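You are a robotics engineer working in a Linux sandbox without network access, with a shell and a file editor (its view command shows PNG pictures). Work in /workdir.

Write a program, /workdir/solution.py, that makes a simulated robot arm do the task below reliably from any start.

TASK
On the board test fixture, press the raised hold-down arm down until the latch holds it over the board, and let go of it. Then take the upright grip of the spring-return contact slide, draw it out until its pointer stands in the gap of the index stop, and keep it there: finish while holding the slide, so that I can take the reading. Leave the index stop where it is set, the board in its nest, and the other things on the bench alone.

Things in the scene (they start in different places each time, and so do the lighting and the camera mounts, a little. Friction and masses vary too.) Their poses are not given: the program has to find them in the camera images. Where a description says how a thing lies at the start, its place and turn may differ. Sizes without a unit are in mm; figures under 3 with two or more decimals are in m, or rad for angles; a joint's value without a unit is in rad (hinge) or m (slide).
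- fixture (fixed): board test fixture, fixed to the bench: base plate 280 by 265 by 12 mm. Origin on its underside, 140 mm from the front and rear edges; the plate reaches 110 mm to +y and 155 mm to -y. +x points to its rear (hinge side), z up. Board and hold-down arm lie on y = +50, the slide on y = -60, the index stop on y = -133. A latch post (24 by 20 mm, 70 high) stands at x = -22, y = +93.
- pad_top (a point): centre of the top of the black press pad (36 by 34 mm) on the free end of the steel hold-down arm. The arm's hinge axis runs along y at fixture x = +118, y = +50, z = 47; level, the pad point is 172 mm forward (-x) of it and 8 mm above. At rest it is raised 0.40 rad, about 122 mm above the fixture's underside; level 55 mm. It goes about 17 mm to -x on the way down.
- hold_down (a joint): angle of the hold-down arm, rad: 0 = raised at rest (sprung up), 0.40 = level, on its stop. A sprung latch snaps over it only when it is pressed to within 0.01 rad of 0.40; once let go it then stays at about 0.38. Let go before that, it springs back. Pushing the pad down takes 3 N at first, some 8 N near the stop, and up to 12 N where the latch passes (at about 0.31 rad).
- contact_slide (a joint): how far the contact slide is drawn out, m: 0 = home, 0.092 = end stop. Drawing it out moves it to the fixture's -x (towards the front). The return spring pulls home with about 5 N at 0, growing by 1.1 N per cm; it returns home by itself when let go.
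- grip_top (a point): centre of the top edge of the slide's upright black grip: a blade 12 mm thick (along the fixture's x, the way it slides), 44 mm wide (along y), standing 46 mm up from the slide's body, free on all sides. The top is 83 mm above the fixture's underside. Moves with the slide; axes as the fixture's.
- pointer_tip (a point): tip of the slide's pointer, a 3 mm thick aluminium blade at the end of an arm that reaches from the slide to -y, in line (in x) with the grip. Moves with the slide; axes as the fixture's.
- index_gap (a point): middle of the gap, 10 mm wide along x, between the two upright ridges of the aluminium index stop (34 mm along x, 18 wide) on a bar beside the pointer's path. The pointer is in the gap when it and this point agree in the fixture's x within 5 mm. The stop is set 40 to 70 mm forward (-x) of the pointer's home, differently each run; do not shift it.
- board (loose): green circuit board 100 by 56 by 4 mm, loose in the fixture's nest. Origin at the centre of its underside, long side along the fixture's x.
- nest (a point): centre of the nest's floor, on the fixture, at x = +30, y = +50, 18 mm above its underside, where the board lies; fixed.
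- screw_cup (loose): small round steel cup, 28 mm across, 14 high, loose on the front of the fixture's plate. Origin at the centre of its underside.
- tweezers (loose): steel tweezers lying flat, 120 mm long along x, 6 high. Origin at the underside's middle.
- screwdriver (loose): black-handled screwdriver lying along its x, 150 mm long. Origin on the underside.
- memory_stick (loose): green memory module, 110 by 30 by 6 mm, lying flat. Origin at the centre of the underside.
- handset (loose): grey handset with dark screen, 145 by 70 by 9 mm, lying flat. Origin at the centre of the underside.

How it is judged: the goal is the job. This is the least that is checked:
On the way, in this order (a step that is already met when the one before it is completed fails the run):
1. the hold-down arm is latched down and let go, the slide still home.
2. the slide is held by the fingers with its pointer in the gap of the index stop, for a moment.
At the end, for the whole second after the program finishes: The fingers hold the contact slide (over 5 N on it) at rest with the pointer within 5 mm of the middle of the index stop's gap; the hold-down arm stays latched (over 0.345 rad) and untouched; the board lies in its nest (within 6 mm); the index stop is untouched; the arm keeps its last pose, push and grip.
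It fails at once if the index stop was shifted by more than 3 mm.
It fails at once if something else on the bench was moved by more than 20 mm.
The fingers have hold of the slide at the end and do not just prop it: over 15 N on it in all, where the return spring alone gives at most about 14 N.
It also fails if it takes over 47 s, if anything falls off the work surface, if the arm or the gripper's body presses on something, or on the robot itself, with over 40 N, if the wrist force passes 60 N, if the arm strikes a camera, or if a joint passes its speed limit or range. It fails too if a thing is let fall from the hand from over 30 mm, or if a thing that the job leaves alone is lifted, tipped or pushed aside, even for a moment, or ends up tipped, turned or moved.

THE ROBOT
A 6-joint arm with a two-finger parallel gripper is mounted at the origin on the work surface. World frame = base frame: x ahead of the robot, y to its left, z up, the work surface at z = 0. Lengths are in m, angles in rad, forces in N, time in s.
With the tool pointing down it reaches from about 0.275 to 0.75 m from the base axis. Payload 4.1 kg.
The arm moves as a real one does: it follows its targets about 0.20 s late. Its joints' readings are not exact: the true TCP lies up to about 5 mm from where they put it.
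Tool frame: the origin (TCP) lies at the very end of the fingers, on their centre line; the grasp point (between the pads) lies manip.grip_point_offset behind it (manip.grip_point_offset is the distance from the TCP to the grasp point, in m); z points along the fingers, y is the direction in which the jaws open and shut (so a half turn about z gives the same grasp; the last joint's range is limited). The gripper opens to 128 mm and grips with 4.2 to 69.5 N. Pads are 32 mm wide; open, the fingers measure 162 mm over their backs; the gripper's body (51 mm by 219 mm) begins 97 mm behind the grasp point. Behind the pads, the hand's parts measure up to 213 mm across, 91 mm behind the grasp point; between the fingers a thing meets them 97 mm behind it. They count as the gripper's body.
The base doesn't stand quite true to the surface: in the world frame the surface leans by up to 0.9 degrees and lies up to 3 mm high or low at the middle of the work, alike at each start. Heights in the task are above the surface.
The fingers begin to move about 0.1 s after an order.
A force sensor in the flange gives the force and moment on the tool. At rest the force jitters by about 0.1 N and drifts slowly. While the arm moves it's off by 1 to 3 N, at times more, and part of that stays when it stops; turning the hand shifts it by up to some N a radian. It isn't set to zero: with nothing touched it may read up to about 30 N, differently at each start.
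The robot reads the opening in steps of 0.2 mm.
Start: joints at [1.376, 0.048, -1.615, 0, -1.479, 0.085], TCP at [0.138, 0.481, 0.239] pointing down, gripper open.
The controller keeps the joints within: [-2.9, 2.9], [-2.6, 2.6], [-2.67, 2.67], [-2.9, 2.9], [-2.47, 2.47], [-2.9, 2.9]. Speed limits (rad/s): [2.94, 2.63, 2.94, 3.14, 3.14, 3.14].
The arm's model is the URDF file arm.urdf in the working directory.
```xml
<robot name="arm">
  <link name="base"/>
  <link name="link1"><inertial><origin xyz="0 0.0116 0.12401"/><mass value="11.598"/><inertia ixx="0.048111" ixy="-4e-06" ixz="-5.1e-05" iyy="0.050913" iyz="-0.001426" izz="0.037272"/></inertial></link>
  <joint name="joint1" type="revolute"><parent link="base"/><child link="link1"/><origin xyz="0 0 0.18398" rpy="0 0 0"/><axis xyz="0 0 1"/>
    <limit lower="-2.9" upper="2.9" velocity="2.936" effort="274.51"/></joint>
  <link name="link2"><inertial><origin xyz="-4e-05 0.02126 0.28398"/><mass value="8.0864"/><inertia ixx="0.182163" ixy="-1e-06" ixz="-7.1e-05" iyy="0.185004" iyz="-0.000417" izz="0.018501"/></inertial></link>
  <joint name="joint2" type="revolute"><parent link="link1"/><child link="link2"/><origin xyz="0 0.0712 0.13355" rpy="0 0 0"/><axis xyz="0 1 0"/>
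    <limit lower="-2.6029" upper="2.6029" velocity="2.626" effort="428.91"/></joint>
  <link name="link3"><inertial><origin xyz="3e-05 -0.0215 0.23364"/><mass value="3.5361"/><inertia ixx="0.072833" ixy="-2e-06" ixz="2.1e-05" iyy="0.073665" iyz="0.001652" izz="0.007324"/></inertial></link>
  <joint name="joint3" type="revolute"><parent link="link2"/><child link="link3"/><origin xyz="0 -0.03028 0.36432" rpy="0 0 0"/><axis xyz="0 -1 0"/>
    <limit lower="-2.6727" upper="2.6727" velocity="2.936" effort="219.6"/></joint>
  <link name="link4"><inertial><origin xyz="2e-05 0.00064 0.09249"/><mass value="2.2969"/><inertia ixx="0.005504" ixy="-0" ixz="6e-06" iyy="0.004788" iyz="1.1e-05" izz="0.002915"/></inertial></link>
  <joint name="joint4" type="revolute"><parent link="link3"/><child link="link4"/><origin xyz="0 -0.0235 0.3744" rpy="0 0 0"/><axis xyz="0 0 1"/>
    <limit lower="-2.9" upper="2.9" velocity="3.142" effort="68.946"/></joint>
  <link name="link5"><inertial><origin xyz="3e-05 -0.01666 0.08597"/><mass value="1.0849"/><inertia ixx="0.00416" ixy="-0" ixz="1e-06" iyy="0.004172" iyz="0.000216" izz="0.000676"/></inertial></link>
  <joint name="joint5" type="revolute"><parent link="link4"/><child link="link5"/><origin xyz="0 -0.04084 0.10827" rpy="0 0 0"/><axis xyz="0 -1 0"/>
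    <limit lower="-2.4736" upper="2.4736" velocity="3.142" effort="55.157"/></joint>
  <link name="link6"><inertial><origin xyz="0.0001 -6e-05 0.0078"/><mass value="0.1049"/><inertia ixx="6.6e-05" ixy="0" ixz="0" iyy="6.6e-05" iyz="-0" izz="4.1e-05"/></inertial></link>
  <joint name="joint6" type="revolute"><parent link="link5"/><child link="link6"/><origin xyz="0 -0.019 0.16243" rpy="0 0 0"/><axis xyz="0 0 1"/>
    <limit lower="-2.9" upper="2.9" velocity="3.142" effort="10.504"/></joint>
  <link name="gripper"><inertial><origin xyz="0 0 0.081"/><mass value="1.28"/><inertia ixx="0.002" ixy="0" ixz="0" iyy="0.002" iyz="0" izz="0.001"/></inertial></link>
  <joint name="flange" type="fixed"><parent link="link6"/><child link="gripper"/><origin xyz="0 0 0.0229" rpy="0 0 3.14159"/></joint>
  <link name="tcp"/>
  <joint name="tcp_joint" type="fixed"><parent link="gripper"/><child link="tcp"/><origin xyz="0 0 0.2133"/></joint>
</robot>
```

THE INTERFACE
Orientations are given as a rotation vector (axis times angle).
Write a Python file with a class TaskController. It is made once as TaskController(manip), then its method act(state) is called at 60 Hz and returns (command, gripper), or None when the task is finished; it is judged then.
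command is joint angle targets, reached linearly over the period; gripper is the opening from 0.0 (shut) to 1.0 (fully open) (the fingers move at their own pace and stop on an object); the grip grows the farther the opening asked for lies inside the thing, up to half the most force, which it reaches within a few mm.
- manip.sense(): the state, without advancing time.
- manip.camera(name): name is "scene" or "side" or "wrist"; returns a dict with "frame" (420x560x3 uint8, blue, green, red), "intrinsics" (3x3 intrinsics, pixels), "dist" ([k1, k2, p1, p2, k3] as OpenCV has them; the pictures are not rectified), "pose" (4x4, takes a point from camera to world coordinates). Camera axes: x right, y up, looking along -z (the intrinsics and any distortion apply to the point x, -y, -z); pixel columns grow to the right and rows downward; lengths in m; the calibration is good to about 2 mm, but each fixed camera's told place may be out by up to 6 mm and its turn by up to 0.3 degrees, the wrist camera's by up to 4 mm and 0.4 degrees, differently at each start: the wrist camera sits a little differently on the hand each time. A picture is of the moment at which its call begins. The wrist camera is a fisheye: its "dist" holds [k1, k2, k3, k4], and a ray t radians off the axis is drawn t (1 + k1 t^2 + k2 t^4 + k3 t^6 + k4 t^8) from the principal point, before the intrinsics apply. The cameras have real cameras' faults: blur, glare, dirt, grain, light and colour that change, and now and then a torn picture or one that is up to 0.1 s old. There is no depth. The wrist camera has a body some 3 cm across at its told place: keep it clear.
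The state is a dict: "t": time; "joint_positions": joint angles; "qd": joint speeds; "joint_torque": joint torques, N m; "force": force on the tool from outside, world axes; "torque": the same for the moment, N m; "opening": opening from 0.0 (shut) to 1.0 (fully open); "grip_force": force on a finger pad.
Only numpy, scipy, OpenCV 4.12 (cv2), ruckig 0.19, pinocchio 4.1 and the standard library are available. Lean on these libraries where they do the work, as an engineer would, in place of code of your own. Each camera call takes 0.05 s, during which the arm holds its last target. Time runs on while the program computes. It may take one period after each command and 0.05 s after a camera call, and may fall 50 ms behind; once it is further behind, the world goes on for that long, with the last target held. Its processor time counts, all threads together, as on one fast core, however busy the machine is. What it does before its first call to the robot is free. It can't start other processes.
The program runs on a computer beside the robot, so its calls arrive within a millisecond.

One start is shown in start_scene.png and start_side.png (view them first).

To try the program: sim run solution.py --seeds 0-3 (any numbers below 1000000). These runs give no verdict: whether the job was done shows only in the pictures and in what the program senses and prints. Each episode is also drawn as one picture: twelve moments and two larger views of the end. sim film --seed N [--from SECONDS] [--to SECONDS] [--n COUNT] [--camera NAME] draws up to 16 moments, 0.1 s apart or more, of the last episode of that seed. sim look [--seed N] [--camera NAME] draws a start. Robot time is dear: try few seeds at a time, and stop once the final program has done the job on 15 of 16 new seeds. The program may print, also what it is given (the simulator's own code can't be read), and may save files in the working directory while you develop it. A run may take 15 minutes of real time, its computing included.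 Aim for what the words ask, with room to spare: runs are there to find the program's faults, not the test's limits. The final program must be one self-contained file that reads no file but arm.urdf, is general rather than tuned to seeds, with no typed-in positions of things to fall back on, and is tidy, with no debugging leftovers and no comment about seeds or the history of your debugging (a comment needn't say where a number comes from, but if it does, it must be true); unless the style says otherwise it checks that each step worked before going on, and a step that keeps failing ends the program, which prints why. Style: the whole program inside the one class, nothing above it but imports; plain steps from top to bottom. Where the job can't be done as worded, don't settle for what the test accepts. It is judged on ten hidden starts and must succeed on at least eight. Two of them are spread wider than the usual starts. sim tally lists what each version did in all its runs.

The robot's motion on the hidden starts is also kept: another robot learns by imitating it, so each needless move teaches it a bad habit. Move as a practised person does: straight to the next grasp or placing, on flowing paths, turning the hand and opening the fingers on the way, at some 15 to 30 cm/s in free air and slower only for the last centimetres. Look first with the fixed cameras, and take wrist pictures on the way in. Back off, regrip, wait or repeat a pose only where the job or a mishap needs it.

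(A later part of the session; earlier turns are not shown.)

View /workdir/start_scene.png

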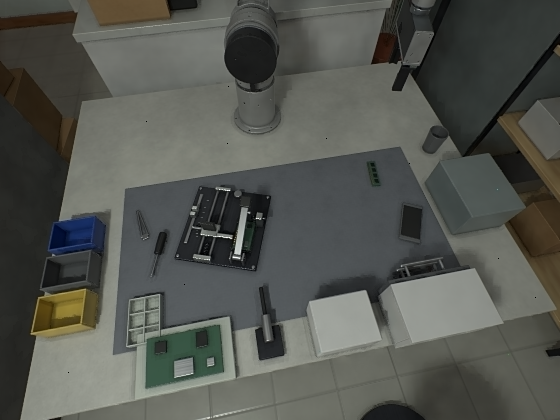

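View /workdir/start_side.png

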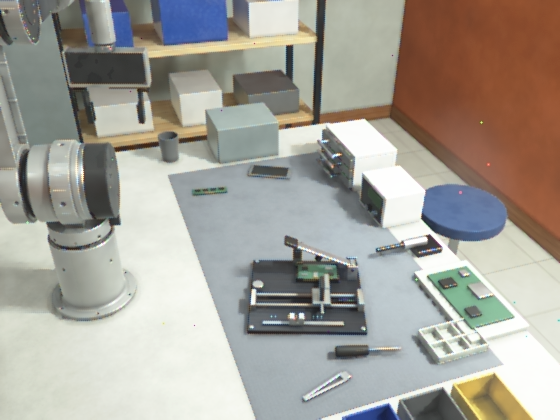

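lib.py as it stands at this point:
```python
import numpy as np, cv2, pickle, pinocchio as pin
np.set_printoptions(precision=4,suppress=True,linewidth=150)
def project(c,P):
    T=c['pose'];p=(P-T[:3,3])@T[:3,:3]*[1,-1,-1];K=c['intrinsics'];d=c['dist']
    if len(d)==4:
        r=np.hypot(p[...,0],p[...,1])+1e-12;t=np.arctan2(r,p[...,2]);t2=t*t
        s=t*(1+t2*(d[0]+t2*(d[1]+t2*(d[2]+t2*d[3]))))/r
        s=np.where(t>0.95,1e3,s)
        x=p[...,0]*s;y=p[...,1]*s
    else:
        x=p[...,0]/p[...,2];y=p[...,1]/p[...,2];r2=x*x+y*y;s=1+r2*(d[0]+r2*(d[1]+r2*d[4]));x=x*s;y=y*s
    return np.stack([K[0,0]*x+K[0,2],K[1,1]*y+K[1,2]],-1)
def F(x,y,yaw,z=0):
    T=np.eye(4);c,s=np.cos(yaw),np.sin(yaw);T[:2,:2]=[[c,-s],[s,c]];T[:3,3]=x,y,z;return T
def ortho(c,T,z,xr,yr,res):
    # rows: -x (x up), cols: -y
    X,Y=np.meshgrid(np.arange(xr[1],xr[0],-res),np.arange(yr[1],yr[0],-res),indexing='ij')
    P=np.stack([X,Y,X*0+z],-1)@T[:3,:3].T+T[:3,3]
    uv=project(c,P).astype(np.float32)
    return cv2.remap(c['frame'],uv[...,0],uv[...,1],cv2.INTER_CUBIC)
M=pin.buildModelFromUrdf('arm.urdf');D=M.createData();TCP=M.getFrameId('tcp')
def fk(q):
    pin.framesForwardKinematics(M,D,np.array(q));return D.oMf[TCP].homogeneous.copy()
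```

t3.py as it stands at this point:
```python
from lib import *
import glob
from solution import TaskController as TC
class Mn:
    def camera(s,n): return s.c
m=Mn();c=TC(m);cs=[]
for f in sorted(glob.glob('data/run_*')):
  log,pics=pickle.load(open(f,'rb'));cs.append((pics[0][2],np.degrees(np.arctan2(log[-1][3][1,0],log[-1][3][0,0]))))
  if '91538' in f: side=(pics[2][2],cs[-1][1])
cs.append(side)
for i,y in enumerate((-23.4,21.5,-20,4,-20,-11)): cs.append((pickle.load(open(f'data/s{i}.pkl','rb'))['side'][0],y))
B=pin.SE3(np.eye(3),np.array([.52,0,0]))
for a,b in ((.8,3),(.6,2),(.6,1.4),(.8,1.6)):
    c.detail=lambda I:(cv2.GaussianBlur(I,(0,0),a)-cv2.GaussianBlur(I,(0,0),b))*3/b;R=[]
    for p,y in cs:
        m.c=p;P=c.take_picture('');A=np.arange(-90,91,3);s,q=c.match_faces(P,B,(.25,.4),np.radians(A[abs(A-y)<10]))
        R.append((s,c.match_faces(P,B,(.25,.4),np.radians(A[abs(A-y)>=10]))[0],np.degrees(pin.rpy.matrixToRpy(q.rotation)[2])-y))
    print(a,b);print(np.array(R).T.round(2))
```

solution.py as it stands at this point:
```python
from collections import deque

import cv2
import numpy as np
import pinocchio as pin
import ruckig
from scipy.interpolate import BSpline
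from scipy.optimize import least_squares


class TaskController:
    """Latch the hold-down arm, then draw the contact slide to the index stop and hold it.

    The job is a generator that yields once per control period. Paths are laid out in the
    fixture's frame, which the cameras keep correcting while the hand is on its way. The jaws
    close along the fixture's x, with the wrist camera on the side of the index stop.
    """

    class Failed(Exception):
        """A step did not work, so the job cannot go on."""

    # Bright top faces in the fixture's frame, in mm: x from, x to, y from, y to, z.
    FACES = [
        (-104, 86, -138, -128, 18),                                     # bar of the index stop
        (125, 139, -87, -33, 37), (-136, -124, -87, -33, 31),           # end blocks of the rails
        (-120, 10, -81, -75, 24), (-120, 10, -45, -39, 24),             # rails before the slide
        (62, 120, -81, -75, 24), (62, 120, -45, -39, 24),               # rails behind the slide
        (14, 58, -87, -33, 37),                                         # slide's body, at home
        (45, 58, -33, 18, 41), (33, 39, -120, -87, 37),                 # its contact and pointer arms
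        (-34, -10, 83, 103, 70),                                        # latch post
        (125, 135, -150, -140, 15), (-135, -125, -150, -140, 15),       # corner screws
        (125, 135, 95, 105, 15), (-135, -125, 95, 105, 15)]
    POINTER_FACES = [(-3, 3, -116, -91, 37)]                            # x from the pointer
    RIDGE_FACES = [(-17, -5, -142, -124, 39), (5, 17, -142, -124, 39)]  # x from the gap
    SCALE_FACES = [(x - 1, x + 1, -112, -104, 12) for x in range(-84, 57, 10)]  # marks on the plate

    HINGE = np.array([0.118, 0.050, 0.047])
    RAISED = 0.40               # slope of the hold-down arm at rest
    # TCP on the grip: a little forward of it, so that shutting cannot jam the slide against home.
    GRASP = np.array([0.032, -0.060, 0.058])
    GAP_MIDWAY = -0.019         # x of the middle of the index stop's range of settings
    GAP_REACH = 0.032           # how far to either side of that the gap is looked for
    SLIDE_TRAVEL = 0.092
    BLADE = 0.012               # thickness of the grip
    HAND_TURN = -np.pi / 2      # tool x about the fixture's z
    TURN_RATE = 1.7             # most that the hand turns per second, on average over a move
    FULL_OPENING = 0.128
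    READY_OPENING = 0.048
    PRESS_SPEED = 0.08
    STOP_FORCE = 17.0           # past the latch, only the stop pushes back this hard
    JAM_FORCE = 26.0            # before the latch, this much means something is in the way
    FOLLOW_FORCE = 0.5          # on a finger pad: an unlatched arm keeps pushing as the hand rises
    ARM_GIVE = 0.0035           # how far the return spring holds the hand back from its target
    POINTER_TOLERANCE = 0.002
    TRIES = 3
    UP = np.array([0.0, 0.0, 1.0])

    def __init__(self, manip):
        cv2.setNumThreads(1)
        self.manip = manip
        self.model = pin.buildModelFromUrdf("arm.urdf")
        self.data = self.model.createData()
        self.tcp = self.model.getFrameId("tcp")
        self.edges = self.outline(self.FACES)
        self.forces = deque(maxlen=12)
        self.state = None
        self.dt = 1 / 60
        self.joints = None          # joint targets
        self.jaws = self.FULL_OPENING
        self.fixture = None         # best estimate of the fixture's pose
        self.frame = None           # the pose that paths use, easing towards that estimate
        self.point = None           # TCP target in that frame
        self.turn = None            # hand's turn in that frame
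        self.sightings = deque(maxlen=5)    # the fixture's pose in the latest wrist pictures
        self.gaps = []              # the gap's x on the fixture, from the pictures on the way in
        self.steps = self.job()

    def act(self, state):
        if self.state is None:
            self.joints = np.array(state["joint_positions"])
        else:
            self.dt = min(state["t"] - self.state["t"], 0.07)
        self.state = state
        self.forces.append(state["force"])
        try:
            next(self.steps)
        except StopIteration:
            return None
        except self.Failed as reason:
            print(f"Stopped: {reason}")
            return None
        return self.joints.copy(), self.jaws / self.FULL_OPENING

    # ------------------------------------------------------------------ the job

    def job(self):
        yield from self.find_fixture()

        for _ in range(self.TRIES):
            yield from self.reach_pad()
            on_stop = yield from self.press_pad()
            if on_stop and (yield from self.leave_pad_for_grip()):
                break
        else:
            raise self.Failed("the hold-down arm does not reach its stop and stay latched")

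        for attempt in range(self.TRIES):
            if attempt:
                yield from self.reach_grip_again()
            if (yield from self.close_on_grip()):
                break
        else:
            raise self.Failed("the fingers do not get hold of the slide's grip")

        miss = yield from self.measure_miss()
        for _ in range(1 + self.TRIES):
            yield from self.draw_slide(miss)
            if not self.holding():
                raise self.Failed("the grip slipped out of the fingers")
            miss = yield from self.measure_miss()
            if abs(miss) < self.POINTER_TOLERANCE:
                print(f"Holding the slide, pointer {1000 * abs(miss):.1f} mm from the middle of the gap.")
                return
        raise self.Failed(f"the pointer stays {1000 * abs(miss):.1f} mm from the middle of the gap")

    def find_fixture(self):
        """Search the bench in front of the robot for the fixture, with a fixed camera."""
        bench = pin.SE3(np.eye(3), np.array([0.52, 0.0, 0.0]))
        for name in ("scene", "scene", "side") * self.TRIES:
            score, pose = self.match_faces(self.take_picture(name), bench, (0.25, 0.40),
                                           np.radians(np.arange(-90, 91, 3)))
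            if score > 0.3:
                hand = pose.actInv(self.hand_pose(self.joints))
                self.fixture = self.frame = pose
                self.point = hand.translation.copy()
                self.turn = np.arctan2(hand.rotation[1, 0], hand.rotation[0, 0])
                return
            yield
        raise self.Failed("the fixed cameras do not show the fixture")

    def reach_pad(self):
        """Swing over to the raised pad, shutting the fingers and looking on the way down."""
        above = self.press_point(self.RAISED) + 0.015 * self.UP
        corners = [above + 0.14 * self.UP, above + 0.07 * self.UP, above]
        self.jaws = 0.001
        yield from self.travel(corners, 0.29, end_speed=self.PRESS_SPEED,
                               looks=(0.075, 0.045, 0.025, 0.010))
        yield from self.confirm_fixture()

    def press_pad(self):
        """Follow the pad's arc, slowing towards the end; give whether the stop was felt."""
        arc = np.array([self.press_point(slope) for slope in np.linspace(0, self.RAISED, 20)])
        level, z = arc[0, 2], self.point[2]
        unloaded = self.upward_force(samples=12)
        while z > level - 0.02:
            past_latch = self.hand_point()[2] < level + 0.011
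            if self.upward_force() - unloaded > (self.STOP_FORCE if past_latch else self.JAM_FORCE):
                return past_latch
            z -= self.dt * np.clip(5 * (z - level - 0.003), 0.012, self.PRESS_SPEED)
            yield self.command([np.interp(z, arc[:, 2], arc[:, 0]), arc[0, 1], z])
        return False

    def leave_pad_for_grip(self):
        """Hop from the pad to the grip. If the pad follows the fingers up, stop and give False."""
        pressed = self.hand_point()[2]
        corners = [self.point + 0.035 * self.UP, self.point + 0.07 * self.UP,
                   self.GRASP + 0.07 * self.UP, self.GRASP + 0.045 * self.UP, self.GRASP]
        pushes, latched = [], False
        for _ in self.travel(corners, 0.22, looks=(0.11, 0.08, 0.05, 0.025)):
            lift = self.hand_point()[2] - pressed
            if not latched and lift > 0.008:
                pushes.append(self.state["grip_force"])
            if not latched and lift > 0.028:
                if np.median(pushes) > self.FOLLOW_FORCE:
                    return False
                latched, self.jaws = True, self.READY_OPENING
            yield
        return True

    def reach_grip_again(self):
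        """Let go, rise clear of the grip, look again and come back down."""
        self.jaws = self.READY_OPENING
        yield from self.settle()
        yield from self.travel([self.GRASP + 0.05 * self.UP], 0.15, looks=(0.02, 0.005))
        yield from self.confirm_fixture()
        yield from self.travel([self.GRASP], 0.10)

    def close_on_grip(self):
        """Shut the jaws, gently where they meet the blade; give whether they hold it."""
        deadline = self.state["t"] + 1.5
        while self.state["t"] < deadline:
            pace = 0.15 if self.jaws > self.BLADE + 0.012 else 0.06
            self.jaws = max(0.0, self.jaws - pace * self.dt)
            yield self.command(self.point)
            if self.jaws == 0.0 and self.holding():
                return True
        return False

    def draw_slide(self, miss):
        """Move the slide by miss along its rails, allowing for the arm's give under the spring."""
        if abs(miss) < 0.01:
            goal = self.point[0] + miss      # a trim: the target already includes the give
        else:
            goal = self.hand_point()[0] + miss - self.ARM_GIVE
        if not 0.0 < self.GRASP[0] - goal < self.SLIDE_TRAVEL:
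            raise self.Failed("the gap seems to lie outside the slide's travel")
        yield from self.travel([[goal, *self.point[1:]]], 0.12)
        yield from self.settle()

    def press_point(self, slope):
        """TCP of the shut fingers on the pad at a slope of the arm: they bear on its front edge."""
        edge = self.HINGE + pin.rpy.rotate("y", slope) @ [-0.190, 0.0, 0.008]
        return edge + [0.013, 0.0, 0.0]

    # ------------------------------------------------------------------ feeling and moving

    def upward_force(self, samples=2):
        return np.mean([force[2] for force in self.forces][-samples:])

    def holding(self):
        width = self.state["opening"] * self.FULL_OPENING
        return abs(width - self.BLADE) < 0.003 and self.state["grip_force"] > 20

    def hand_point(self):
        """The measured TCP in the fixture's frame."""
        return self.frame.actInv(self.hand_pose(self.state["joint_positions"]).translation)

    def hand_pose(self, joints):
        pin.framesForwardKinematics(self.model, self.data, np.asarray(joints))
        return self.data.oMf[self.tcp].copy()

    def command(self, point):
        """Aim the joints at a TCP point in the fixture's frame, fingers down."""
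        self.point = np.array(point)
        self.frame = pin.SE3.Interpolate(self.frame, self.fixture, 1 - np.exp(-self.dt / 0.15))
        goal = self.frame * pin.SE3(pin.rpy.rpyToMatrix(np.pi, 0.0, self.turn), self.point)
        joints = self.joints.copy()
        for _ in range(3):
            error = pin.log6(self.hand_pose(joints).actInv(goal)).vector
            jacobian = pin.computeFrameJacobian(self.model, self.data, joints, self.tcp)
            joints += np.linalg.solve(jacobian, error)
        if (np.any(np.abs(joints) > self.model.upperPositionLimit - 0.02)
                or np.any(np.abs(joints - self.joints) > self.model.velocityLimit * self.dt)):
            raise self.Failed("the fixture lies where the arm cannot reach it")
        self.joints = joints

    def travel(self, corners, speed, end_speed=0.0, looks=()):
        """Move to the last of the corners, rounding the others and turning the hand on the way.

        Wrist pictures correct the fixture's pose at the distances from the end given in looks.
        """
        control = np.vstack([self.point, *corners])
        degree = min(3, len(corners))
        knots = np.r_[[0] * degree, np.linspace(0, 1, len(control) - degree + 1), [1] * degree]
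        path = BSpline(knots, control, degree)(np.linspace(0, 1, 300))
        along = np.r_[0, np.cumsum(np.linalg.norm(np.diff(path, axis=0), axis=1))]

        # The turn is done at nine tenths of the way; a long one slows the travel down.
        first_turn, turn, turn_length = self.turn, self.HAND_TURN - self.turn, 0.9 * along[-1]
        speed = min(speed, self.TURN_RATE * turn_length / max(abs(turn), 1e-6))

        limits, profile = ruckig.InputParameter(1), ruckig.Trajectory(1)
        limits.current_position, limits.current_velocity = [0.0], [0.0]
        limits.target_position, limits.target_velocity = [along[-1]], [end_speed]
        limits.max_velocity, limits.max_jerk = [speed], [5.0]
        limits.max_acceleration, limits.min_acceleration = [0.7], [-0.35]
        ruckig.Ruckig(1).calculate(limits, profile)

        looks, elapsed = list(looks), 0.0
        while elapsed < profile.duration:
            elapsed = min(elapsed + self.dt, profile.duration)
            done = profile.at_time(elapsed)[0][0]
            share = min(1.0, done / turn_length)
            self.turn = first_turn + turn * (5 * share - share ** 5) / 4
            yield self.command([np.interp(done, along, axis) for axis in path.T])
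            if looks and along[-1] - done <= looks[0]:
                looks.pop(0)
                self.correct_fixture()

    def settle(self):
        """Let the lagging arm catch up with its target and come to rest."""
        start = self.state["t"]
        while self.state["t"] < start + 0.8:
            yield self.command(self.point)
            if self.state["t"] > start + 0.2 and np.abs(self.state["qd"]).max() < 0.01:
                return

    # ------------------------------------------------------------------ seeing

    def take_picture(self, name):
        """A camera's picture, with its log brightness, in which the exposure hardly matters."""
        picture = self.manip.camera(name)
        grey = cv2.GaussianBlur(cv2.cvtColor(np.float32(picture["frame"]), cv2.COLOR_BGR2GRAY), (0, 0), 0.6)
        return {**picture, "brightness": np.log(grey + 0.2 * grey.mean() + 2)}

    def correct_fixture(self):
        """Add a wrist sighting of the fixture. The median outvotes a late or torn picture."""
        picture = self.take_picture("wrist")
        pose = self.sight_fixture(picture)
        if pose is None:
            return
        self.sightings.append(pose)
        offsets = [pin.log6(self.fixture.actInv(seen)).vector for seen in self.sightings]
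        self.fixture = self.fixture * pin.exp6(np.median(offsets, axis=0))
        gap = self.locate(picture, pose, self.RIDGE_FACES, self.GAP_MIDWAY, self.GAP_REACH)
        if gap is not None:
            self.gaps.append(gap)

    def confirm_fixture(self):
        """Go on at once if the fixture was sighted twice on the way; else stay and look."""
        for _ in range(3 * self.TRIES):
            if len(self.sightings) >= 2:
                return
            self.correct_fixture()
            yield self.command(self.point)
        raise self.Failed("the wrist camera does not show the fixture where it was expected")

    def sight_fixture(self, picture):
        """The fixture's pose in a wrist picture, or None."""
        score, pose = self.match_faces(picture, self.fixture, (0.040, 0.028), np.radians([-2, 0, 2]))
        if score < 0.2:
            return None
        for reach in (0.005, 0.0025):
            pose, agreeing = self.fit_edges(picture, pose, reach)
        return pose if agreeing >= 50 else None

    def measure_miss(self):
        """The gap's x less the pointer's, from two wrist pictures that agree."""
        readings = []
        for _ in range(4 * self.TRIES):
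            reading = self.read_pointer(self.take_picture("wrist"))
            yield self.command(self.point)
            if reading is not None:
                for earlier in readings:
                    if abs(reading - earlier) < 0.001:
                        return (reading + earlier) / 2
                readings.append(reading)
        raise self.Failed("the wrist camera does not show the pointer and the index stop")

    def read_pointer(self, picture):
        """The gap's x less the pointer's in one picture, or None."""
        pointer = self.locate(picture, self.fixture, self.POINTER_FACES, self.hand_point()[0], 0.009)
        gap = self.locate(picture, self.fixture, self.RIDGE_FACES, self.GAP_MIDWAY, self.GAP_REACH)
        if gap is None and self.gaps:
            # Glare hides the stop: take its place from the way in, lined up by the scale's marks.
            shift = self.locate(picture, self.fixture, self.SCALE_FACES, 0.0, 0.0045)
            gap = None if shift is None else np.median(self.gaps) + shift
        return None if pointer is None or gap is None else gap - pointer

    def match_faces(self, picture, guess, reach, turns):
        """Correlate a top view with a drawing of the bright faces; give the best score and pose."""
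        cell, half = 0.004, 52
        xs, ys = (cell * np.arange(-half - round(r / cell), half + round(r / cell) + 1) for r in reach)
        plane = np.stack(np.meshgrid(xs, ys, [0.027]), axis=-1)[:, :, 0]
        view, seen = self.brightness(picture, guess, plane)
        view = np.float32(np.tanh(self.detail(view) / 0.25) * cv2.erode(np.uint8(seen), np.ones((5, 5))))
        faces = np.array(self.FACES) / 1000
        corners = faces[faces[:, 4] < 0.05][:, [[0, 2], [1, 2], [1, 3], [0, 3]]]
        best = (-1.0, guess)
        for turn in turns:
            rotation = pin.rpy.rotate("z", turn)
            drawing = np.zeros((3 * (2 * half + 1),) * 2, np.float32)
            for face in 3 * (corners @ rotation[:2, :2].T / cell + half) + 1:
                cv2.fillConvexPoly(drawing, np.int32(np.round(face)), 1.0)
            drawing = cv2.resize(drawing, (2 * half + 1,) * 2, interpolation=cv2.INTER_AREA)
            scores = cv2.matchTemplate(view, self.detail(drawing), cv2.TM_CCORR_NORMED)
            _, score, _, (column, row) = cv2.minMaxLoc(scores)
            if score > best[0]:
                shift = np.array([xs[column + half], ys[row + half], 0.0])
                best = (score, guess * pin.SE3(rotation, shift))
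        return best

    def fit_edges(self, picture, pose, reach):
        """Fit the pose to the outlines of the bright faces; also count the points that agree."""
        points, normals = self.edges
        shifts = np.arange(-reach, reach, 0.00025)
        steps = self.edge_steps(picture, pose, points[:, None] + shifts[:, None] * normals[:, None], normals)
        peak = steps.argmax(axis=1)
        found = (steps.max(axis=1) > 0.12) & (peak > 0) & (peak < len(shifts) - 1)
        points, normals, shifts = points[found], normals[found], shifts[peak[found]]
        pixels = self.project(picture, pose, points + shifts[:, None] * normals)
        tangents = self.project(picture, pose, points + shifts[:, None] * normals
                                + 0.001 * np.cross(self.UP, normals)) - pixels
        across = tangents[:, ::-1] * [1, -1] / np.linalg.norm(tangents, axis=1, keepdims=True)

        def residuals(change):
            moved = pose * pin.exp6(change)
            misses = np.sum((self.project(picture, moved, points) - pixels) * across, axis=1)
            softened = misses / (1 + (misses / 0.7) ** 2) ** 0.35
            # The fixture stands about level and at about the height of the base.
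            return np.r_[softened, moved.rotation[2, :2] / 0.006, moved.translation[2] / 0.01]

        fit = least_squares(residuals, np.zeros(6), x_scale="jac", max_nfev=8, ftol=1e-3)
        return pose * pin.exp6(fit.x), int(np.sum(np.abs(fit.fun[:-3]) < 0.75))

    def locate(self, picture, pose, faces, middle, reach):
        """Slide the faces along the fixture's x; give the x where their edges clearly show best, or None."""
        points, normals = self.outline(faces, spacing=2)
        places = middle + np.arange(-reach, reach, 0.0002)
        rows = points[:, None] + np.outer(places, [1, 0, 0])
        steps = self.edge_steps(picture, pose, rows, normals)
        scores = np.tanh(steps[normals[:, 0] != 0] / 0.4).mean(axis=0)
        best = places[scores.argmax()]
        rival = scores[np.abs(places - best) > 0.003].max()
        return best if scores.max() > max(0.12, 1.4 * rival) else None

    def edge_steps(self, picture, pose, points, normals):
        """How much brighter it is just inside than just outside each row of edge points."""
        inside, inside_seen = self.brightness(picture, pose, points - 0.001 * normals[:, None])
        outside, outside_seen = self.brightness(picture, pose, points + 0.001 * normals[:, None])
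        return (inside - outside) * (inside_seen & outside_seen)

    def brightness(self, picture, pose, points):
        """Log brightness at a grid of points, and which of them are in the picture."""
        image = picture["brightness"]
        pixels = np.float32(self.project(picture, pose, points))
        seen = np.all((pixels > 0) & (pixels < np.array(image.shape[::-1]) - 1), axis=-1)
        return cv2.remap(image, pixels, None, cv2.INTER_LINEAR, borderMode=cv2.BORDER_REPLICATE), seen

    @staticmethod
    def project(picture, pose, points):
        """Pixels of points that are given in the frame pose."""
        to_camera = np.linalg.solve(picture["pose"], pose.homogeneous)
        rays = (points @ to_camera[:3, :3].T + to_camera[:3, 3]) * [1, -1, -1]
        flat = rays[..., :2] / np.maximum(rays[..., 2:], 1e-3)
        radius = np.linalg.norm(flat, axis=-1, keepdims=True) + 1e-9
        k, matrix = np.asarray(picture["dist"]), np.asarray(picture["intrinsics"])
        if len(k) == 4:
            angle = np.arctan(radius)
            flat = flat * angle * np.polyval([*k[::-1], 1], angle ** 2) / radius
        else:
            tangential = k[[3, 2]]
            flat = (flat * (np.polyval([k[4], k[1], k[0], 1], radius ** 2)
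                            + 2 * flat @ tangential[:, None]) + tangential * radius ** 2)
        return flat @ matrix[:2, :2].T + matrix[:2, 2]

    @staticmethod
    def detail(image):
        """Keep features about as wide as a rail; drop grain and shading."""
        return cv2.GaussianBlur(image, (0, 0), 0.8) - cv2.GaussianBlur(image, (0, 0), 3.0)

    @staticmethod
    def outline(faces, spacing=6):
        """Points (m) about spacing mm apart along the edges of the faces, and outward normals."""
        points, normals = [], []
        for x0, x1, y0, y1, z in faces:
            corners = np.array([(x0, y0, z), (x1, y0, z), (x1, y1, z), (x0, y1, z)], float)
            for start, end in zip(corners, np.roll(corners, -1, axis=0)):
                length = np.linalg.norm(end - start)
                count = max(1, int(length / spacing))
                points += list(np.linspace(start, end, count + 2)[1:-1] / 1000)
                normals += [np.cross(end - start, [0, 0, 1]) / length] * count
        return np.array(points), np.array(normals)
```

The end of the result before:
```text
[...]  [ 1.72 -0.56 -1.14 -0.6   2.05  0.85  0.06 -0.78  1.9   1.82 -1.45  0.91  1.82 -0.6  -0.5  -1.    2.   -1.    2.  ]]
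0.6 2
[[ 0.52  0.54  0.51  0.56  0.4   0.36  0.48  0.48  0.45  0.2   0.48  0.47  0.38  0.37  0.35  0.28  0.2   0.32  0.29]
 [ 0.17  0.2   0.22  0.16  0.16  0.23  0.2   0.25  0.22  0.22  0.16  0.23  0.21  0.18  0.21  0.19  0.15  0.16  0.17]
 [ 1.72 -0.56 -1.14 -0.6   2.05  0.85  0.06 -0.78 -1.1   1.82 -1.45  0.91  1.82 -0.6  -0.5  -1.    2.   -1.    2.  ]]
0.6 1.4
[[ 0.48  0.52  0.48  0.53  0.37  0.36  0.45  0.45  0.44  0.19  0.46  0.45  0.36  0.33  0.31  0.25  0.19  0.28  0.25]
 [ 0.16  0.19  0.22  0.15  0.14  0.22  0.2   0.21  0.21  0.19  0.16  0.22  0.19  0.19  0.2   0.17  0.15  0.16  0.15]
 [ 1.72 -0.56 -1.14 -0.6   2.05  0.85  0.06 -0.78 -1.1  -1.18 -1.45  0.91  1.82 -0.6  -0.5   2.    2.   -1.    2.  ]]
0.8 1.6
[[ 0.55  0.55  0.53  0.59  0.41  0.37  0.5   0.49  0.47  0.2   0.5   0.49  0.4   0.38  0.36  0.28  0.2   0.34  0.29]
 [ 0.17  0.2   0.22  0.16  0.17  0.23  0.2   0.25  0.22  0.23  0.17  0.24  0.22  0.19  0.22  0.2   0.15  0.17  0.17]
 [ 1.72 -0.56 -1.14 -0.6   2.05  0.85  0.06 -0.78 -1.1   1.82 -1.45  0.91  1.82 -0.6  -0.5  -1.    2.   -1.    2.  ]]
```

```bash
cd /workdir; cat > edit.py <<'E'
s=open('solution.py').read()
def rep(x,y):
    global s
    assert s.count(x)==1,x
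    s=s.replace(x,y)
rep("with a fixed camera.","with both fixed cameras.")
a=s.index('        for name in ("scene", "scene"');b=s.index("                hand = pose.actInv")
s=s[:a]+'''        for _ in range(2 * self.TRIES):
            pictures = [self.take_picture("scene"), self.take_picture("side")]
            score, pose = self.match_faces(pictures, bench, (0.25, 0.40), range(-90, 91, 2))
            if score > 0.23:
'''+s[b:]
rep("self.match_faces(picture, self.fixture, (0.040, 0.028), np.radians([-2, 0, 2]))","self.match_faces([picture], self.fixture, (0.040, 0.028), range(-4, 5, 2))")
a=s.index('    def match_faces');b=s.index("        faces = np.array(self.FACES)")
s=s[:a]+'''    def match_faces(self, pictures, guess, reach, degrees):
        """Correlate top views with a drawing of the bright faces; give the best score and pose.

        The search goes as far as reach (x, y) from the guess, turned by each of the degrees.
        """
        cell, half = 0.004, 52
        xs, ys = (cell * np.arange(-half - round(r / cell), half + round(r / cell) + 1) for r in reach)
        plane = np.stack(np.meshgrid(xs, ys, [0.027]), axis=-1)[:, :, 0]
        views = []
        for picture in pictures:
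            view, seen = self.brightness(picture, guess, plane)
            views.append(np.tanh(self.detail(view) / 0.25) * cv2.erode(np.uint8(seen), np.ones((5, 5))))
'''+s[b:]
rep("for turn in turns:","for turn in np.radians(degrees):")
rep('''            scores = cv2.matchTemplate(view, self.detail(drawing), cv2.TM_CCORR_NORMED)
''','''            first, *others = (cv2.matchTemplate(view, self.detail(drawing), cv2.TM_CCORR_NORMED)
                              for view in views)
            # The cameras disagree a little, so the others may have their peak a few cells away.
            scores = np.mean([first, *(cv2.dilate(other, np.ones((9, 9))) for other in others)], axis=0)
''')
open('solution.py','w').write(s)
E
python3 edit.py
cat > t3.py <<'E'
from lib import *
import time
from solution import TaskController as TC
class Mn:
    def camera(s,n): return n
c=TC(Mn());log,pics=pickle.load(open('data/run_91538.pkl','rb'));cs=[(pics[0][2],pics[2][2],7.2)]
for i,y in enumerate((-23.4,21.5,-20,4,-20,-11)): d=pickle.load(open(f'data/s{i}.pkl','rb'));cs.append((d['scene'][0],d['side'][0],y))
B=pin.SE3(np.eye(3),np.array([.52,0,0]));A=np.arange(-90,91,2)
for a,b,y in cs:
    P=[c.take_picture(a),c.take_picture(b)];t=time.time();s,q=c.match_faces(P,B,(.25,.4),A);t=time.time()-t
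    print('%.2f wrong %.2f'%(s,c.match_faces(P,B,(.25,.4),A[abs(A-y)>=10])[0]),q.translation,round(np.degrees(pin.rpy.matrixToRpy(q.rotation)[2])-y,1),round(t,2))
E
python3 t3.py;cat solution.py hook.py > dev.py; sim run dev.py --seeds 120 | tee out.txt; cp $(grep -o '/workdir.*png' out.txt) f.png; cat solution.py
```

View /workdir/f.png

```text
0.35 wrong 0.20 [ 0.468 -0.172  0.   ] 0.8 0.17
0.52 wrong 0.18 [ 0.568 -0.084  0.   ] -0.6 0.16
0.50 wrong 0.19 [0.564 0.08  0.   ] 0.5 0.16
0.45 wrong 0.19 [ 0.572 -0.048  0.   ] -0.0 0.15
0.36 wrong 0.16 [ 0.552 -0.092  0.   ] 0.0 0.18
0.45 wrong 0.18 [ 0.58 -0.06  0.  ] -0.0 0.16
0.47 wrong 0.16 [0.508 0.02  0.   ] 1.0 0.17
seed 120: ran (9.9 s, 0.12 s of it while the program computed)
  peaks (forces smoothed over 0.04 s; joint_speed as a share of its limit): {'wrist_N': 32.06, 'joint_speed': 0.32}
  printed:
    2.70 sight [481.1, -169.5, 0.7, 0.1, -0.3, 7.1] at [-48.  75. 210.]
    2.85 sight [481.0, -169.1, 0.8, -0.0, -0.3, 7.1] at [-43.  56. 186.]
    2.97 sight [481.7, -169.0, 1.2, 0.0, 0.2, 7.0] at [-41.  51. 167.]
    3.08 sight [481.9, -168.3, -0.9, 0.0, -0.1, 7.2] at [-41.  50. 153.]
    5.88 sight [481.1, -168.4, 1.5, -0.2, -0.1, 7.2] at [ -5. -15. 124.]
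    6.03 sight [484.8, -168.1, -1.0, 0.2, -0.1, 7.0] at [ 16. -40. 121.]
    6.17 sight [487.0, -168.6, -3.0, -0.0, -0.2, 6.4] at [ 30. -57. 107.]
    6.33 sight [481.2, -168.2, -2.1, -0.0, -0.5, 7.2] at [ 32. -60.  81.]
       pointer -54.7
       pointer -54.7
       pointer 1.6
       pointer 1.7
    Holding the slide, pointer 1.6 mm from the middle of the gap.
    tag 91538
seed 120 drawn, picture: /workdir/pics/film_21_120.png
1 run
from collections import deque

import cv2
import numpy as np
import pinocchio as pin
import ruckig
from scipy.interpolate import BSpline
from scipy.optimize import least_squares


class TaskController:
    """Latch the hold-down arm, then draw the contact slide to the index stop and hold it.

    The job is a generator that yields once per control period. Paths are laid out in the
    fixture's frame, which the cameras keep correcting while the hand is on its way. The jaws
    close along the fixture's x, with the wrist camera on the side of the index stop.
    """

    class Failed(Exception):
        """A step did not work, so the job cannot go on."""

    # Bright top faces in the fixture's frame, in mm: x from, x to, y from, y to, z.
    FACES = [
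        (-104, 86, -138, -128, 18),                                     # bar of the index stop
        (125, 139, -87, -33, 37), (-136, -124, -87, -33, 31),           # end blocks of the rails
        (-120, 10, -81, -75, 24), (-120, 10, -45, -39, 24),             # rails before the slide
        (62, 120, -81, -75, 24), (62, 120, -45, -39, 24),               # rails behind the slide
        (14, 58, -87, -33, 37),                                         # slide's body, at home
        (45, 58, -33, 18, 41), (33, 39, -120, -87, 37),                 # its contact and pointer arms
        (-34, -10, 83, 103, 70),                                        # latch post
        (125, 135, -150, -140, 15), (-135, -125, -150, -140, 15),       # corner screws
        (125, 135, 95, 105, 15), (-135, -125, 95, 105, 15)]
    POINTER_FACES = [(-3, 3, -116, -91, 37)]                            # x from the pointer
    RIDGE_FACES = [(-17, -5, -142, -124, 39), (5, 17, -142, -124, 39)]  # x from the gap
    SCALE_FACES = [(x - 1, x + 1, -112, -104, 12) for x in range(-84, 57, 10)]  # marks on the plate

    HINGE = np.array([0.118, 0.050, 0.047])
    RAISED = 0.40               # slope of the hold-down arm at rest
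    # TCP on the grip: a little forward of it, so that shutting cannot jam the slide against home.
    GRASP = np.array([0.032, -0.060, 0.058])
    GAP_MIDWAY = -0.019         # x of the middle of the index stop's range of settings
    GAP_REACH = 0.032           # how far to either side of that the gap is looked for
    SLIDE_TRAVEL = 0.092
    BLADE = 0.012               # thickness of the grip
    HAND_TURN = -np.pi / 2      # tool x about the fixture's z
    TURN_RATE = 1.7             # most that the hand turns per second, on average over a move
    FULL_OPENING = 0.128
    READY_OPENING = 0.048
    PRESS_SPEED = 0.08
    STOP_FORCE = 17.0           # past the latch, only the stop pushes back this hard
    JAM_FORCE = 26.0            # before the latch, this much means something is in the way
    FOLLOW_FORCE = 0.5          # on a finger pad: an unlatched arm keeps pushing as the hand rises
    ARM_GIVE = 0.0035           # how far the return spring holds the hand back from its target
    POINTER_TOLERANCE = 0.002
    TRIES = 3
    UP = np.array([0.0, 0.0, 1.0])

    def __init__(self, manip):
        cv2.setNumThreads(1)
        self.manip = manip
        self.model = pin.buildModelFromUrdf("arm.urdf")
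        self.data = self.model.createData()
        self.tcp = self.model.getFrameId("tcp")
        self.edges = self.outline(self.FACES)
        self.forces = deque(maxlen=12)
        self.state = None
        self.dt = 1 / 60
        self.joints = None          # joint targets
        self.jaws = self.FULL_OPENING
        self.fixture = None         # best estimate of the fixture's pose
        self.frame = None           # the pose that paths use, easing towards that estimate
        self.point = None           # TCP target in that frame
        self.turn = None            # hand's turn in that frame
        self.sightings = deque(maxlen=5)    # the fixture's pose in the latest wrist pictures
        self.gaps = []              # the gap's x on the fixture, from the pictures on the way in
        self.steps = self.job()

    def act(self, state):
        if self.state is None:
            self.joints = np.array(state["joint_positions"])
        else:
            self.dt = min(state["t"] - self.state["t"], 0.07)
        self.state = state
        self.forces.append(state["force"])
        try:
            next(self.steps)
        except StopIteration:
            return None
        except self.Failed as reason:
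            print(f"Stopped: {reason}")
            return None
        return self.joints.copy(), self.jaws / self.FULL_OPENING

    # ------------------------------------------------------------------ the job

    def job(self):
        yield from self.find_fixture()

        for _ in range(self.TRIES):
            yield from self.reach_pad()
            on_stop = yield from self.press_pad()
            if on_stop and (yield from self.leave_pad_for_grip()):
                break
        else:
            raise self.Failed("the hold-down arm does not reach its stop and stay latched")

        for attempt in range(self.TRIES):
            if attempt:
                yield from self.reach_grip_again()
            if (yield from self.close_on_grip()):
                break
        else:
            raise self.Failed("the fingers do not get hold of the slide's grip")

        miss = yield from self.measure_miss()
        for _ in range(1 + self.TRIES):
            yield from self.draw_slide(miss)
            if not self.holding():
                raise self.Failed("the grip slipped out of the fingers")
            miss = yield from self.measure_miss()
            if abs(miss) < self.POINTER_TOLERANCE:
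                print(f"Holding the slide, pointer {1000 * abs(miss):.1f} mm from the middle of the gap.")
                return
        raise self.Failed(f"the pointer stays {1000 * abs(miss):.1f} mm from the middle of the gap")

    def find_fixture(self):
        """Search the bench in front of the robot for the fixture, with both fixed cameras."""
        bench = pin.SE3(np.eye(3), np.array([0.52, 0.0, 0.0]))
        for _ in range(2 * self.TRIES):
            pictures = [self.take_picture("scene"), self.take_picture("side")]
            score, pose = self.match_faces(pictures, bench, (0.25, 0.40), range(-90, 91, 2))
            if score > 0.23:
                hand = pose.actInv(self.hand_pose(self.joints))
                self.fixture = self.frame = pose
                self.point = hand.translation.copy()
                self.turn = np.arctan2(hand.rotation[1, 0], hand.rotation[0, 0])
                return
            yield
        raise self.Failed("the fixed cameras do not show the fixture")

    def reach_pad(self):
        """Swing over to the raised pad, shutting the fingers and looking on the way down."""
        above = self.press_point(self.RAISED) + 0.015 * self.UP
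        corners = [above + 0.14 * self.UP, above + 0.07 * self.UP, above]
        self.jaws = 0.001
        yield from self.travel(corners, 0.29, end_speed=self.PRESS_SPEED,
                               looks=(0.075, 0.045, 0.025, 0.010))
        yield from self.confirm_fixture()

    def press_pad(self):
        """Follow the pad's arc, slowing towards the end; give whether the stop was felt."""
        arc = np.array([self.press_point(slope) for slope in np.linspace(0, self.RAISED, 20)])
        level, z = arc[0, 2], self.point[2]
        unloaded = self.upward_force(samples=12)
        while z > level - 0.02:
            past_latch = self.hand_point()[2] < level + 0.011
            if self.upward_force() - unloaded > (self.STOP_FORCE if past_latch else self.JAM_FORCE):
                return past_latch
            z -= self.dt * np.clip(5 * (z - level - 0.003), 0.012, self.PRESS_SPEED)
            yield self.command([np.interp(z, arc[:, 2], arc[:, 0]), arc[0, 1], z])
        return False

    def leave_pad_for_grip(self):
        """Hop from the pad to the grip. If the pad follows the fingers up, stop and give False."""
        pressed = self.hand_point()[2]
        corners = [self.point + 0.035 * self.UP, self.point + 0.07 * self.UP,
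                   self.GRASP + 0.07 * self.UP, self.GRASP + 0.045 * self.UP, self.GRASP]
        pushes, latched = [], False
        for _ in self.travel(corners, 0.22, looks=(0.11, 0.08, 0.05, 0.025)):
            lift = self.hand_point()[2] - pressed
            if not latched and lift > 0.008:
                pushes.append(self.state["grip_force"])
            if not latched and lift > 0.028:
                if np.median(pushes) > self.FOLLOW_FORCE:
                    return False
                latched, self.jaws = True, self.READY_OPENING
            yield
        return True

    def reach_grip_again(self):
        """Let go, rise clear of the grip, look again and come back down."""
        self.jaws = self.READY_OPENING
        yield from self.settle()
        yield from self.travel([self.GRASP + 0.05 * self.UP], 0.15, looks=(0.02, 0.005))
        yield from self.confirm_fixture()
        yield from self.travel([self.GRASP], 0.10)

    def close_on_grip(self):
        """Shut the jaws, gently where they meet the blade; give whether they hold it."""
        deadline = self.state["t"] + 1.5
        while self.state["t"] < deadline:
            pace = 0.15 if self.jaws > self.BLADE + 0.012 else 0.06
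            self.jaws = max(0.0, self.jaws - pace * self.dt)
            yield self.command(self.point)
            if self.jaws == 0.0 and self.holding():
                return True
        return False

    def draw_slide(self, miss):
        """Move the slide by miss along its rails, allowing for the arm's give under the spring."""
        if abs(miss) < 0.01:
            goal = self.point[0] + miss      # a trim: the target already includes the give
        else:
            goal = self.hand_point()[0] + miss - self.ARM_GIVE
        if not 0.0 < self.GRASP[0] - goal < self.SLIDE_TRAVEL:
            raise self.Failed("the gap seems to lie outside the slide's travel")
        yield from self.travel([[goal, *self.point[1:]]], 0.12)
        yield from self.settle()

    def press_point(self, slope):
        """TCP of the shut fingers on the pad at a slope of the arm: they bear on its front edge."""
        edge = self.HINGE + pin.rpy.rotate("y", slope) @ [-0.190, 0.0, 0.008]
        return edge + [0.013, 0.0, 0.0]

    # ------------------------------------------------------------------ feeling and moving

    def upward_force(self, samples=2):
        return np.mean([force[2] for force in self.forces][-samples:])

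    def holding(self):
        width = self.state["opening"] * self.FULL_OPENING
        return abs(width - self.BLADE) < 0.003 and self.state["grip_force"] > 20

    def hand_point(self):
        """The measured TCP in the fixture's frame."""
        return self.frame.actInv(self.hand_pose(self.state["joint_positions"]).translation)

    def hand_pose(self, joints):
        pin.framesForwardKinematics(self.model, self.data, np.asarray(joints))
        return self.data.oMf[self.tcp].copy()

    def command(self, point):
        """Aim the joints at a TCP point in the fixture's frame, fingers down."""
        self.point = np.array(point)
        self.frame = pin.SE3.Interpolate(self.frame, self.fixture, 1 - np.exp(-self.dt / 0.15))
        goal = self.frame * pin.SE3(pin.rpy.rpyToMatrix(np.pi, 0.0, self.turn), self.point)
        joints = self.joints.copy()
        for _ in range(3):
            error = pin.log6(self.hand_pose(joints).actInv(goal)).vector
            jacobian = pin.computeFrameJacobian(self.model, self.data, joints, self.tcp)
            joints += np.linalg.solve(jacobian, error)
        if (np.any(np.abs(joints) > self.model.upperPositionLimit - 0.02)
                or np.any(np.abs(joints - self.joints) > self.model.velocityLimit * self.dt)):
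            raise self.Failed("the fixture lies where the arm cannot reach it")
        self.joints = joints

    def travel(self, corners, speed, end_speed=0.0, looks=()):
        """Move to the last of the corners, rounding the others and turning the hand on the way.

        Wrist pictures correct the fixture's pose at the distances from the end given in looks.
        """
        control = np.vstack([self.point, *corners])
        degree = min(3, len(corners))
        knots = np.r_[[0] * degree, np.linspace(0, 1, len(control) - degree + 1), [1] * degree]
        path = BSpline(knots, control, degree)(np.linspace(0, 1, 300))
        along = np.r_[0, np.cumsum(np.linalg.norm(np.diff(path, axis=0), axis=1))]

        # The turn is done at nine tenths of the way; a long one slows the travel down.
        first_turn, turn, turn_length = self.turn, self.HAND_TURN - self.turn, 0.9 * along[-1]
        speed = min(speed, self.TURN_RATE * turn_length / max(abs(turn), 1e-6))

        limits, profile = ruckig.InputParameter(1), ruckig.Trajectory(1)
        limits.current_position, limits.current_velocity = [0.0], [0.0]
        limits.target_position, limits.target_velocity = [along[-1]], [end_speed]
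        limits.max_velocity, limits.max_jerk = [speed], [5.0]
        limits.max_acceleration, limits.min_acceleration = [0.7], [-0.35]
        ruckig.Ruckig(1).calculate(limits, profile)

        looks, elapsed = list(looks), 0.0
        while elapsed < profile.duration:
            elapsed = min(elapsed + self.dt, profile.duration)
            done = profile.at_time(elapsed)[0][0]
            share = min(1.0, done / turn_length)
            self.turn = first_turn + turn * (5 * share - share ** 5) / 4
            yield self.command([np.interp(done, along, axis) for axis in path.T])
            if looks and along[-1] - done <= looks[0]:
                looks.pop(0)
                self.correct_fixture()

    def settle(self):
        """Let the lagging arm catch up with its target and come to rest."""
        start = self.state["t"]
        while self.state["t"] < start + 0.8:
            yield self.command(self.point)
            if self.state["t"] > start + 0.2 and np.abs(self.state["qd"]).max() < 0.01:
                return

    # ------------------------------------------------------------------ seeing

    def take_picture(self, name):
        """A camera's picture, with its log brightness, in which the exposure hardly matters."""
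        picture = self.manip.camera(name)
        grey = cv2.GaussianBlur(cv2.cvtColor(np.float32(picture["frame"]), cv2.COLOR_BGR2GRAY), (0, 0), 0.6)
        return {**picture, "brightness": np.log(grey + 0.2 * grey.mean() + 2)}

    def correct_fixture(self):
        """Add a wrist sighting of the fixture. The median outvotes a late or torn picture."""
        picture = self.take_picture("wrist")
        pose = self.sight_fixture(picture)
        if pose is None:
            return
        self.sightings.append(pose)
        offsets = [pin.log6(self.fixture.actInv(seen)).vector for seen in self.sightings]
        self.fixture = self.fixture * pin.exp6(np.median(offsets, axis=0))
        gap = self.locate(picture, pose, self.RIDGE_FACES, self.GAP_MIDWAY, self.GAP_REACH)
        if gap is not None:
            self.gaps.append(gap)

    def confirm_fixture(self):
        """Go on at once if the fixture was sighted twice on the way; else stay and look."""
        for _ in range(3 * self.TRIES):
            if len(self.sightings) >= 2:
                return
            self.correct_fixture()
            yield self.command(self.point)
        raise self.Failed("the wrist camera does not show the fixture where it was expected")

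    def sight_fixture(self, picture):
        """The fixture's pose in a wrist picture, or None."""
        score, pose = self.match_faces([picture], self.fixture, (0.040, 0.028), range(-4, 5, 2))
        if score < 0.2:
            return None
        for reach in (0.005, 0.0025):
            pose, agreeing = self.fit_edges(picture, pose, reach)
        return pose if agreeing >= 50 else None

    def measure_miss(self):
        """The gap's x less the pointer's, from two wrist pictures that agree."""
        readings = []
        for _ in range(4 * self.TRIES):
            reading = self.read_pointer(self.take_picture("wrist"))
            yield self.command(self.point)
            if reading is not None:
                for earlier in readings:
                    if abs(reading - earlier) < 0.001:
                        return (reading + earlier) / 2
                readings.append(reading)
        raise self.Failed("the wrist camera does not show the pointer and the index stop")

    def read_pointer(self, picture):
        """The gap's x less the pointer's in one picture, or None."""
        pointer = self.locate(picture, self.fixture, self.POINTER_FACES, self.hand_point()[0], 0.009)
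        gap = self.locate(picture, self.fixture, self.RIDGE_FACES, self.GAP_MIDWAY, self.GAP_REACH)
        if gap is None and self.gaps:
            # Glare hides the stop: take its place from the way in, lined up by the scale's marks.
            shift = self.locate(picture, self.fixture, self.SCALE_FACES, 0.0, 0.0045)
            gap = None if shift is None else np.median(self.gaps) + shift
        return None if pointer is None or gap is None else gap - pointer

    def match_faces(self, pictures, guess, reach, degrees):
        """Correlate top views with a drawing of the bright faces; give the best score and pose.

        The search goes as far as reach (x, y) from the guess, turned by each of the degrees.
        """
        cell, half = 0.004, 52
        xs, ys = (cell * np.arange(-half - round(r / cell), half + round(r / cell) + 1) for r in reach)
        plane = np.stack(np.meshgrid(xs, ys, [0.027]), axis=-1)[:, :, 0]
        views = []
        for picture in pictures:
            view, seen = self.brightness(picture, guess, plane)
            views.append(np.tanh(self.detail(view) / 0.25) * cv2.erode(np.uint8(seen), np.ones((5, 5))))
        faces = np.array(self.FACES) / 1000
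        corners = faces[faces[:, 4] < 0.05][:, [[0, 2], [1, 2], [1, 3], [0, 3]]]
        best = (-1.0, guess)
        for turn in np.radians(degrees):
            rotation = pin.rpy.rotate("z", turn)
            drawing = np.zeros((3 * (2 * half + 1),) * 2, np.float32)
            for face in 3 * (corners @ rotation[:2, :2].T / cell + half) + 1:
                cv2.fillConvexPoly(drawing, np.int32(np.round(face)), 1.0)
            drawing = cv2.resize(drawing, (2 * half + 1,) * 2, interpolation=cv2.INTER_AREA)
            first, *others = (cv2.matchTemplate(view, self.detail(drawing), cv2.TM_CCORR_NORMED)
                              for view in views)
            # The cameras disagree a little, so the others may have their peak a few cells away.
            scores = np.mean([first, *(cv2.dilate(other, np.ones((9, 9))) for other in others)], axis=0)
            _, score, _, (column, row) = cv2.minMaxLoc(scores)
            if score > best[0]:
                shift = np.array([xs[column + half], ys[row + half], 0.0])
                best = (score, guess * pin.SE3(rotation, shift))
        return best

    def fit_edges(self, picture, pose, reach):
        """Fit the pose to the outlines of the bright faces; also count the points that agree."""
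        points, normals = self.edges
        shifts = np.arange(-reach, reach, 0.00025)
        steps = self.edge_steps(picture, pose, points[:, None] + shifts[:, None] * normals[:, None], normals)
        peak = steps.argmax(axis=1)
        found = (steps.max(axis=1) > 0.12) & (peak > 0) & (peak < len(shifts) - 1)
        points, normals, shifts = points[found], normals[found], shifts[peak[found]]
        pixels = self.project(picture, pose, points + shifts[:, None] * normals)
        tangents = self.project(picture, pose, points + shifts[:, None] * normals
                                + 0.001 * np.cross(self.UP, normals)) - pixels
        across = tangents[:, ::-1] * [1, -1] / np.linalg.norm(tangents, axis=1, keepdims=True)

        def residuals(change):
            moved = pose * pin.exp6(change)
            misses = np.sum((self.project(picture, moved, points) - pixels) * across, axis=1)
            softened = misses / (1 + (misses / 0.7) ** 2) ** 0.35
            # The fixture stands about level and at about the height of the base.
            return np.r_[softened, moved.rotation[2, :2] / 0.006, moved.translation[2] / 0.01]

        fit = least_squares(residuals, np.zeros(6), x_scale="jac", max_nfev=8, ftol=1e-3)
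        return pose * pin.exp6(fit.x), int(np.sum(np.abs(fit.fun[:-3]) < 0.75))

    def locate(self, picture, pose, faces, middle, reach):
        """Slide the faces along the fixture's x; give the x where their edges clearly show best, or None."""
        points, normals = self.outline(faces, spacing=2)
        places = middle + np.arange(-reach, reach, 0.0002)
        rows = points[:, None] + np.outer(places, [1, 0, 0])
        steps = self.edge_steps(picture, pose, rows, normals)
        scores = np.tanh(steps[normals[:, 0] != 0] / 0.4).mean(axis=0)
        best = places[scores.argmax()]
        rival = scores[np.abs(places - best) > 0.003].max()
        return best if scores.max() > max(0.12, 1.4 * rival) else None

    def edge_steps(self, picture, pose, points, normals):
        """How much brighter it is just inside than just outside each row of edge points."""
        inside, inside_seen = self.brightness(picture, pose, points - 0.001 * normals[:, None])
        outside, outside_seen = self.brightness(picture, pose, points + 0.001 * normals[:, None])
        return (inside - outside) * (inside_seen & outside_seen)

    def brightness(self, picture, pose, points):
        """Log brightness at a grid of points, and which of them are in the picture."""
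        image = picture["brightness"]
        pixels = np.float32(self.project(picture, pose, points))
        seen = np.all((pixels > 0) & (pixels < np.array(image.shape[::-1]) - 1), axis=-1)
        return cv2.remap(image, pixels, None, cv2.INTER_LINEAR, borderMode=cv2.BORDER_REPLICATE), seen

    @staticmethod
    def project(picture, pose, points):
        """Pixels of points that are given in the frame pose."""
        to_camera = np.linalg.solve(picture["pose"], pose.homogeneous)
        rays = (points @ to_camera[:3, :3].T + to_camera[:3, 3]) * [1, -1, -1]
        flat = rays[..., :2] / np.maximum(rays[..., 2:], 1e-3)
        radius = np.linalg.norm(flat, axis=-1, keepdims=True) + 1e-9
        k, matrix = np.asarray(picture["dist"]), np.asarray(picture["intrinsics"])
        if len(k) == 4:
            angle = np.arctan(radius)
            flat = flat * angle * np.polyval([*k[::-1], 1], angle ** 2) / radius
        else:
            tangential = k[[3, 2]]
            flat = (flat * (np.polyval([k[4], k[1], k[0], 1], radius ** 2)
                            + 2 * flat @ tangential[:, None]) + tangential * radius ** 2)
        return flat @ matrix[:2, :2].T + matrix[:2, 2]

    @staticmethod
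    def detail(image):
        """Keep features about as wide as a rail; drop grain and shading."""
        return cv2.GaussianBlur(image, (0, 0), 0.8) - cv2.GaussianBlur(image, (0, 0), 3.0)

    @staticmethod
    def outline(faces, spacing=6):
        """Points (m) about spacing mm apart along the edges of the faces, and outward normals."""
        points, normals = [], []
        for x0, x1, y0, y1, z in faces:
            corners = np.array([(x0, y0, z), (x1, y0, z), (x1, y1, z), (x0, y1, z)], float)
            for start, end in zip(corners, np.roll(corners, -1, axis=0)):
                length = np.linalg.norm(end - start)
                count = max(1, int(length / spacing))
                points += list(np.linspace(start, end, count + 2)[1:-1] / 1000)
                normals += [np.cross(end - start, [0, 0, 1]) / length] * count
        return np.array(points), np.array(normals)
```

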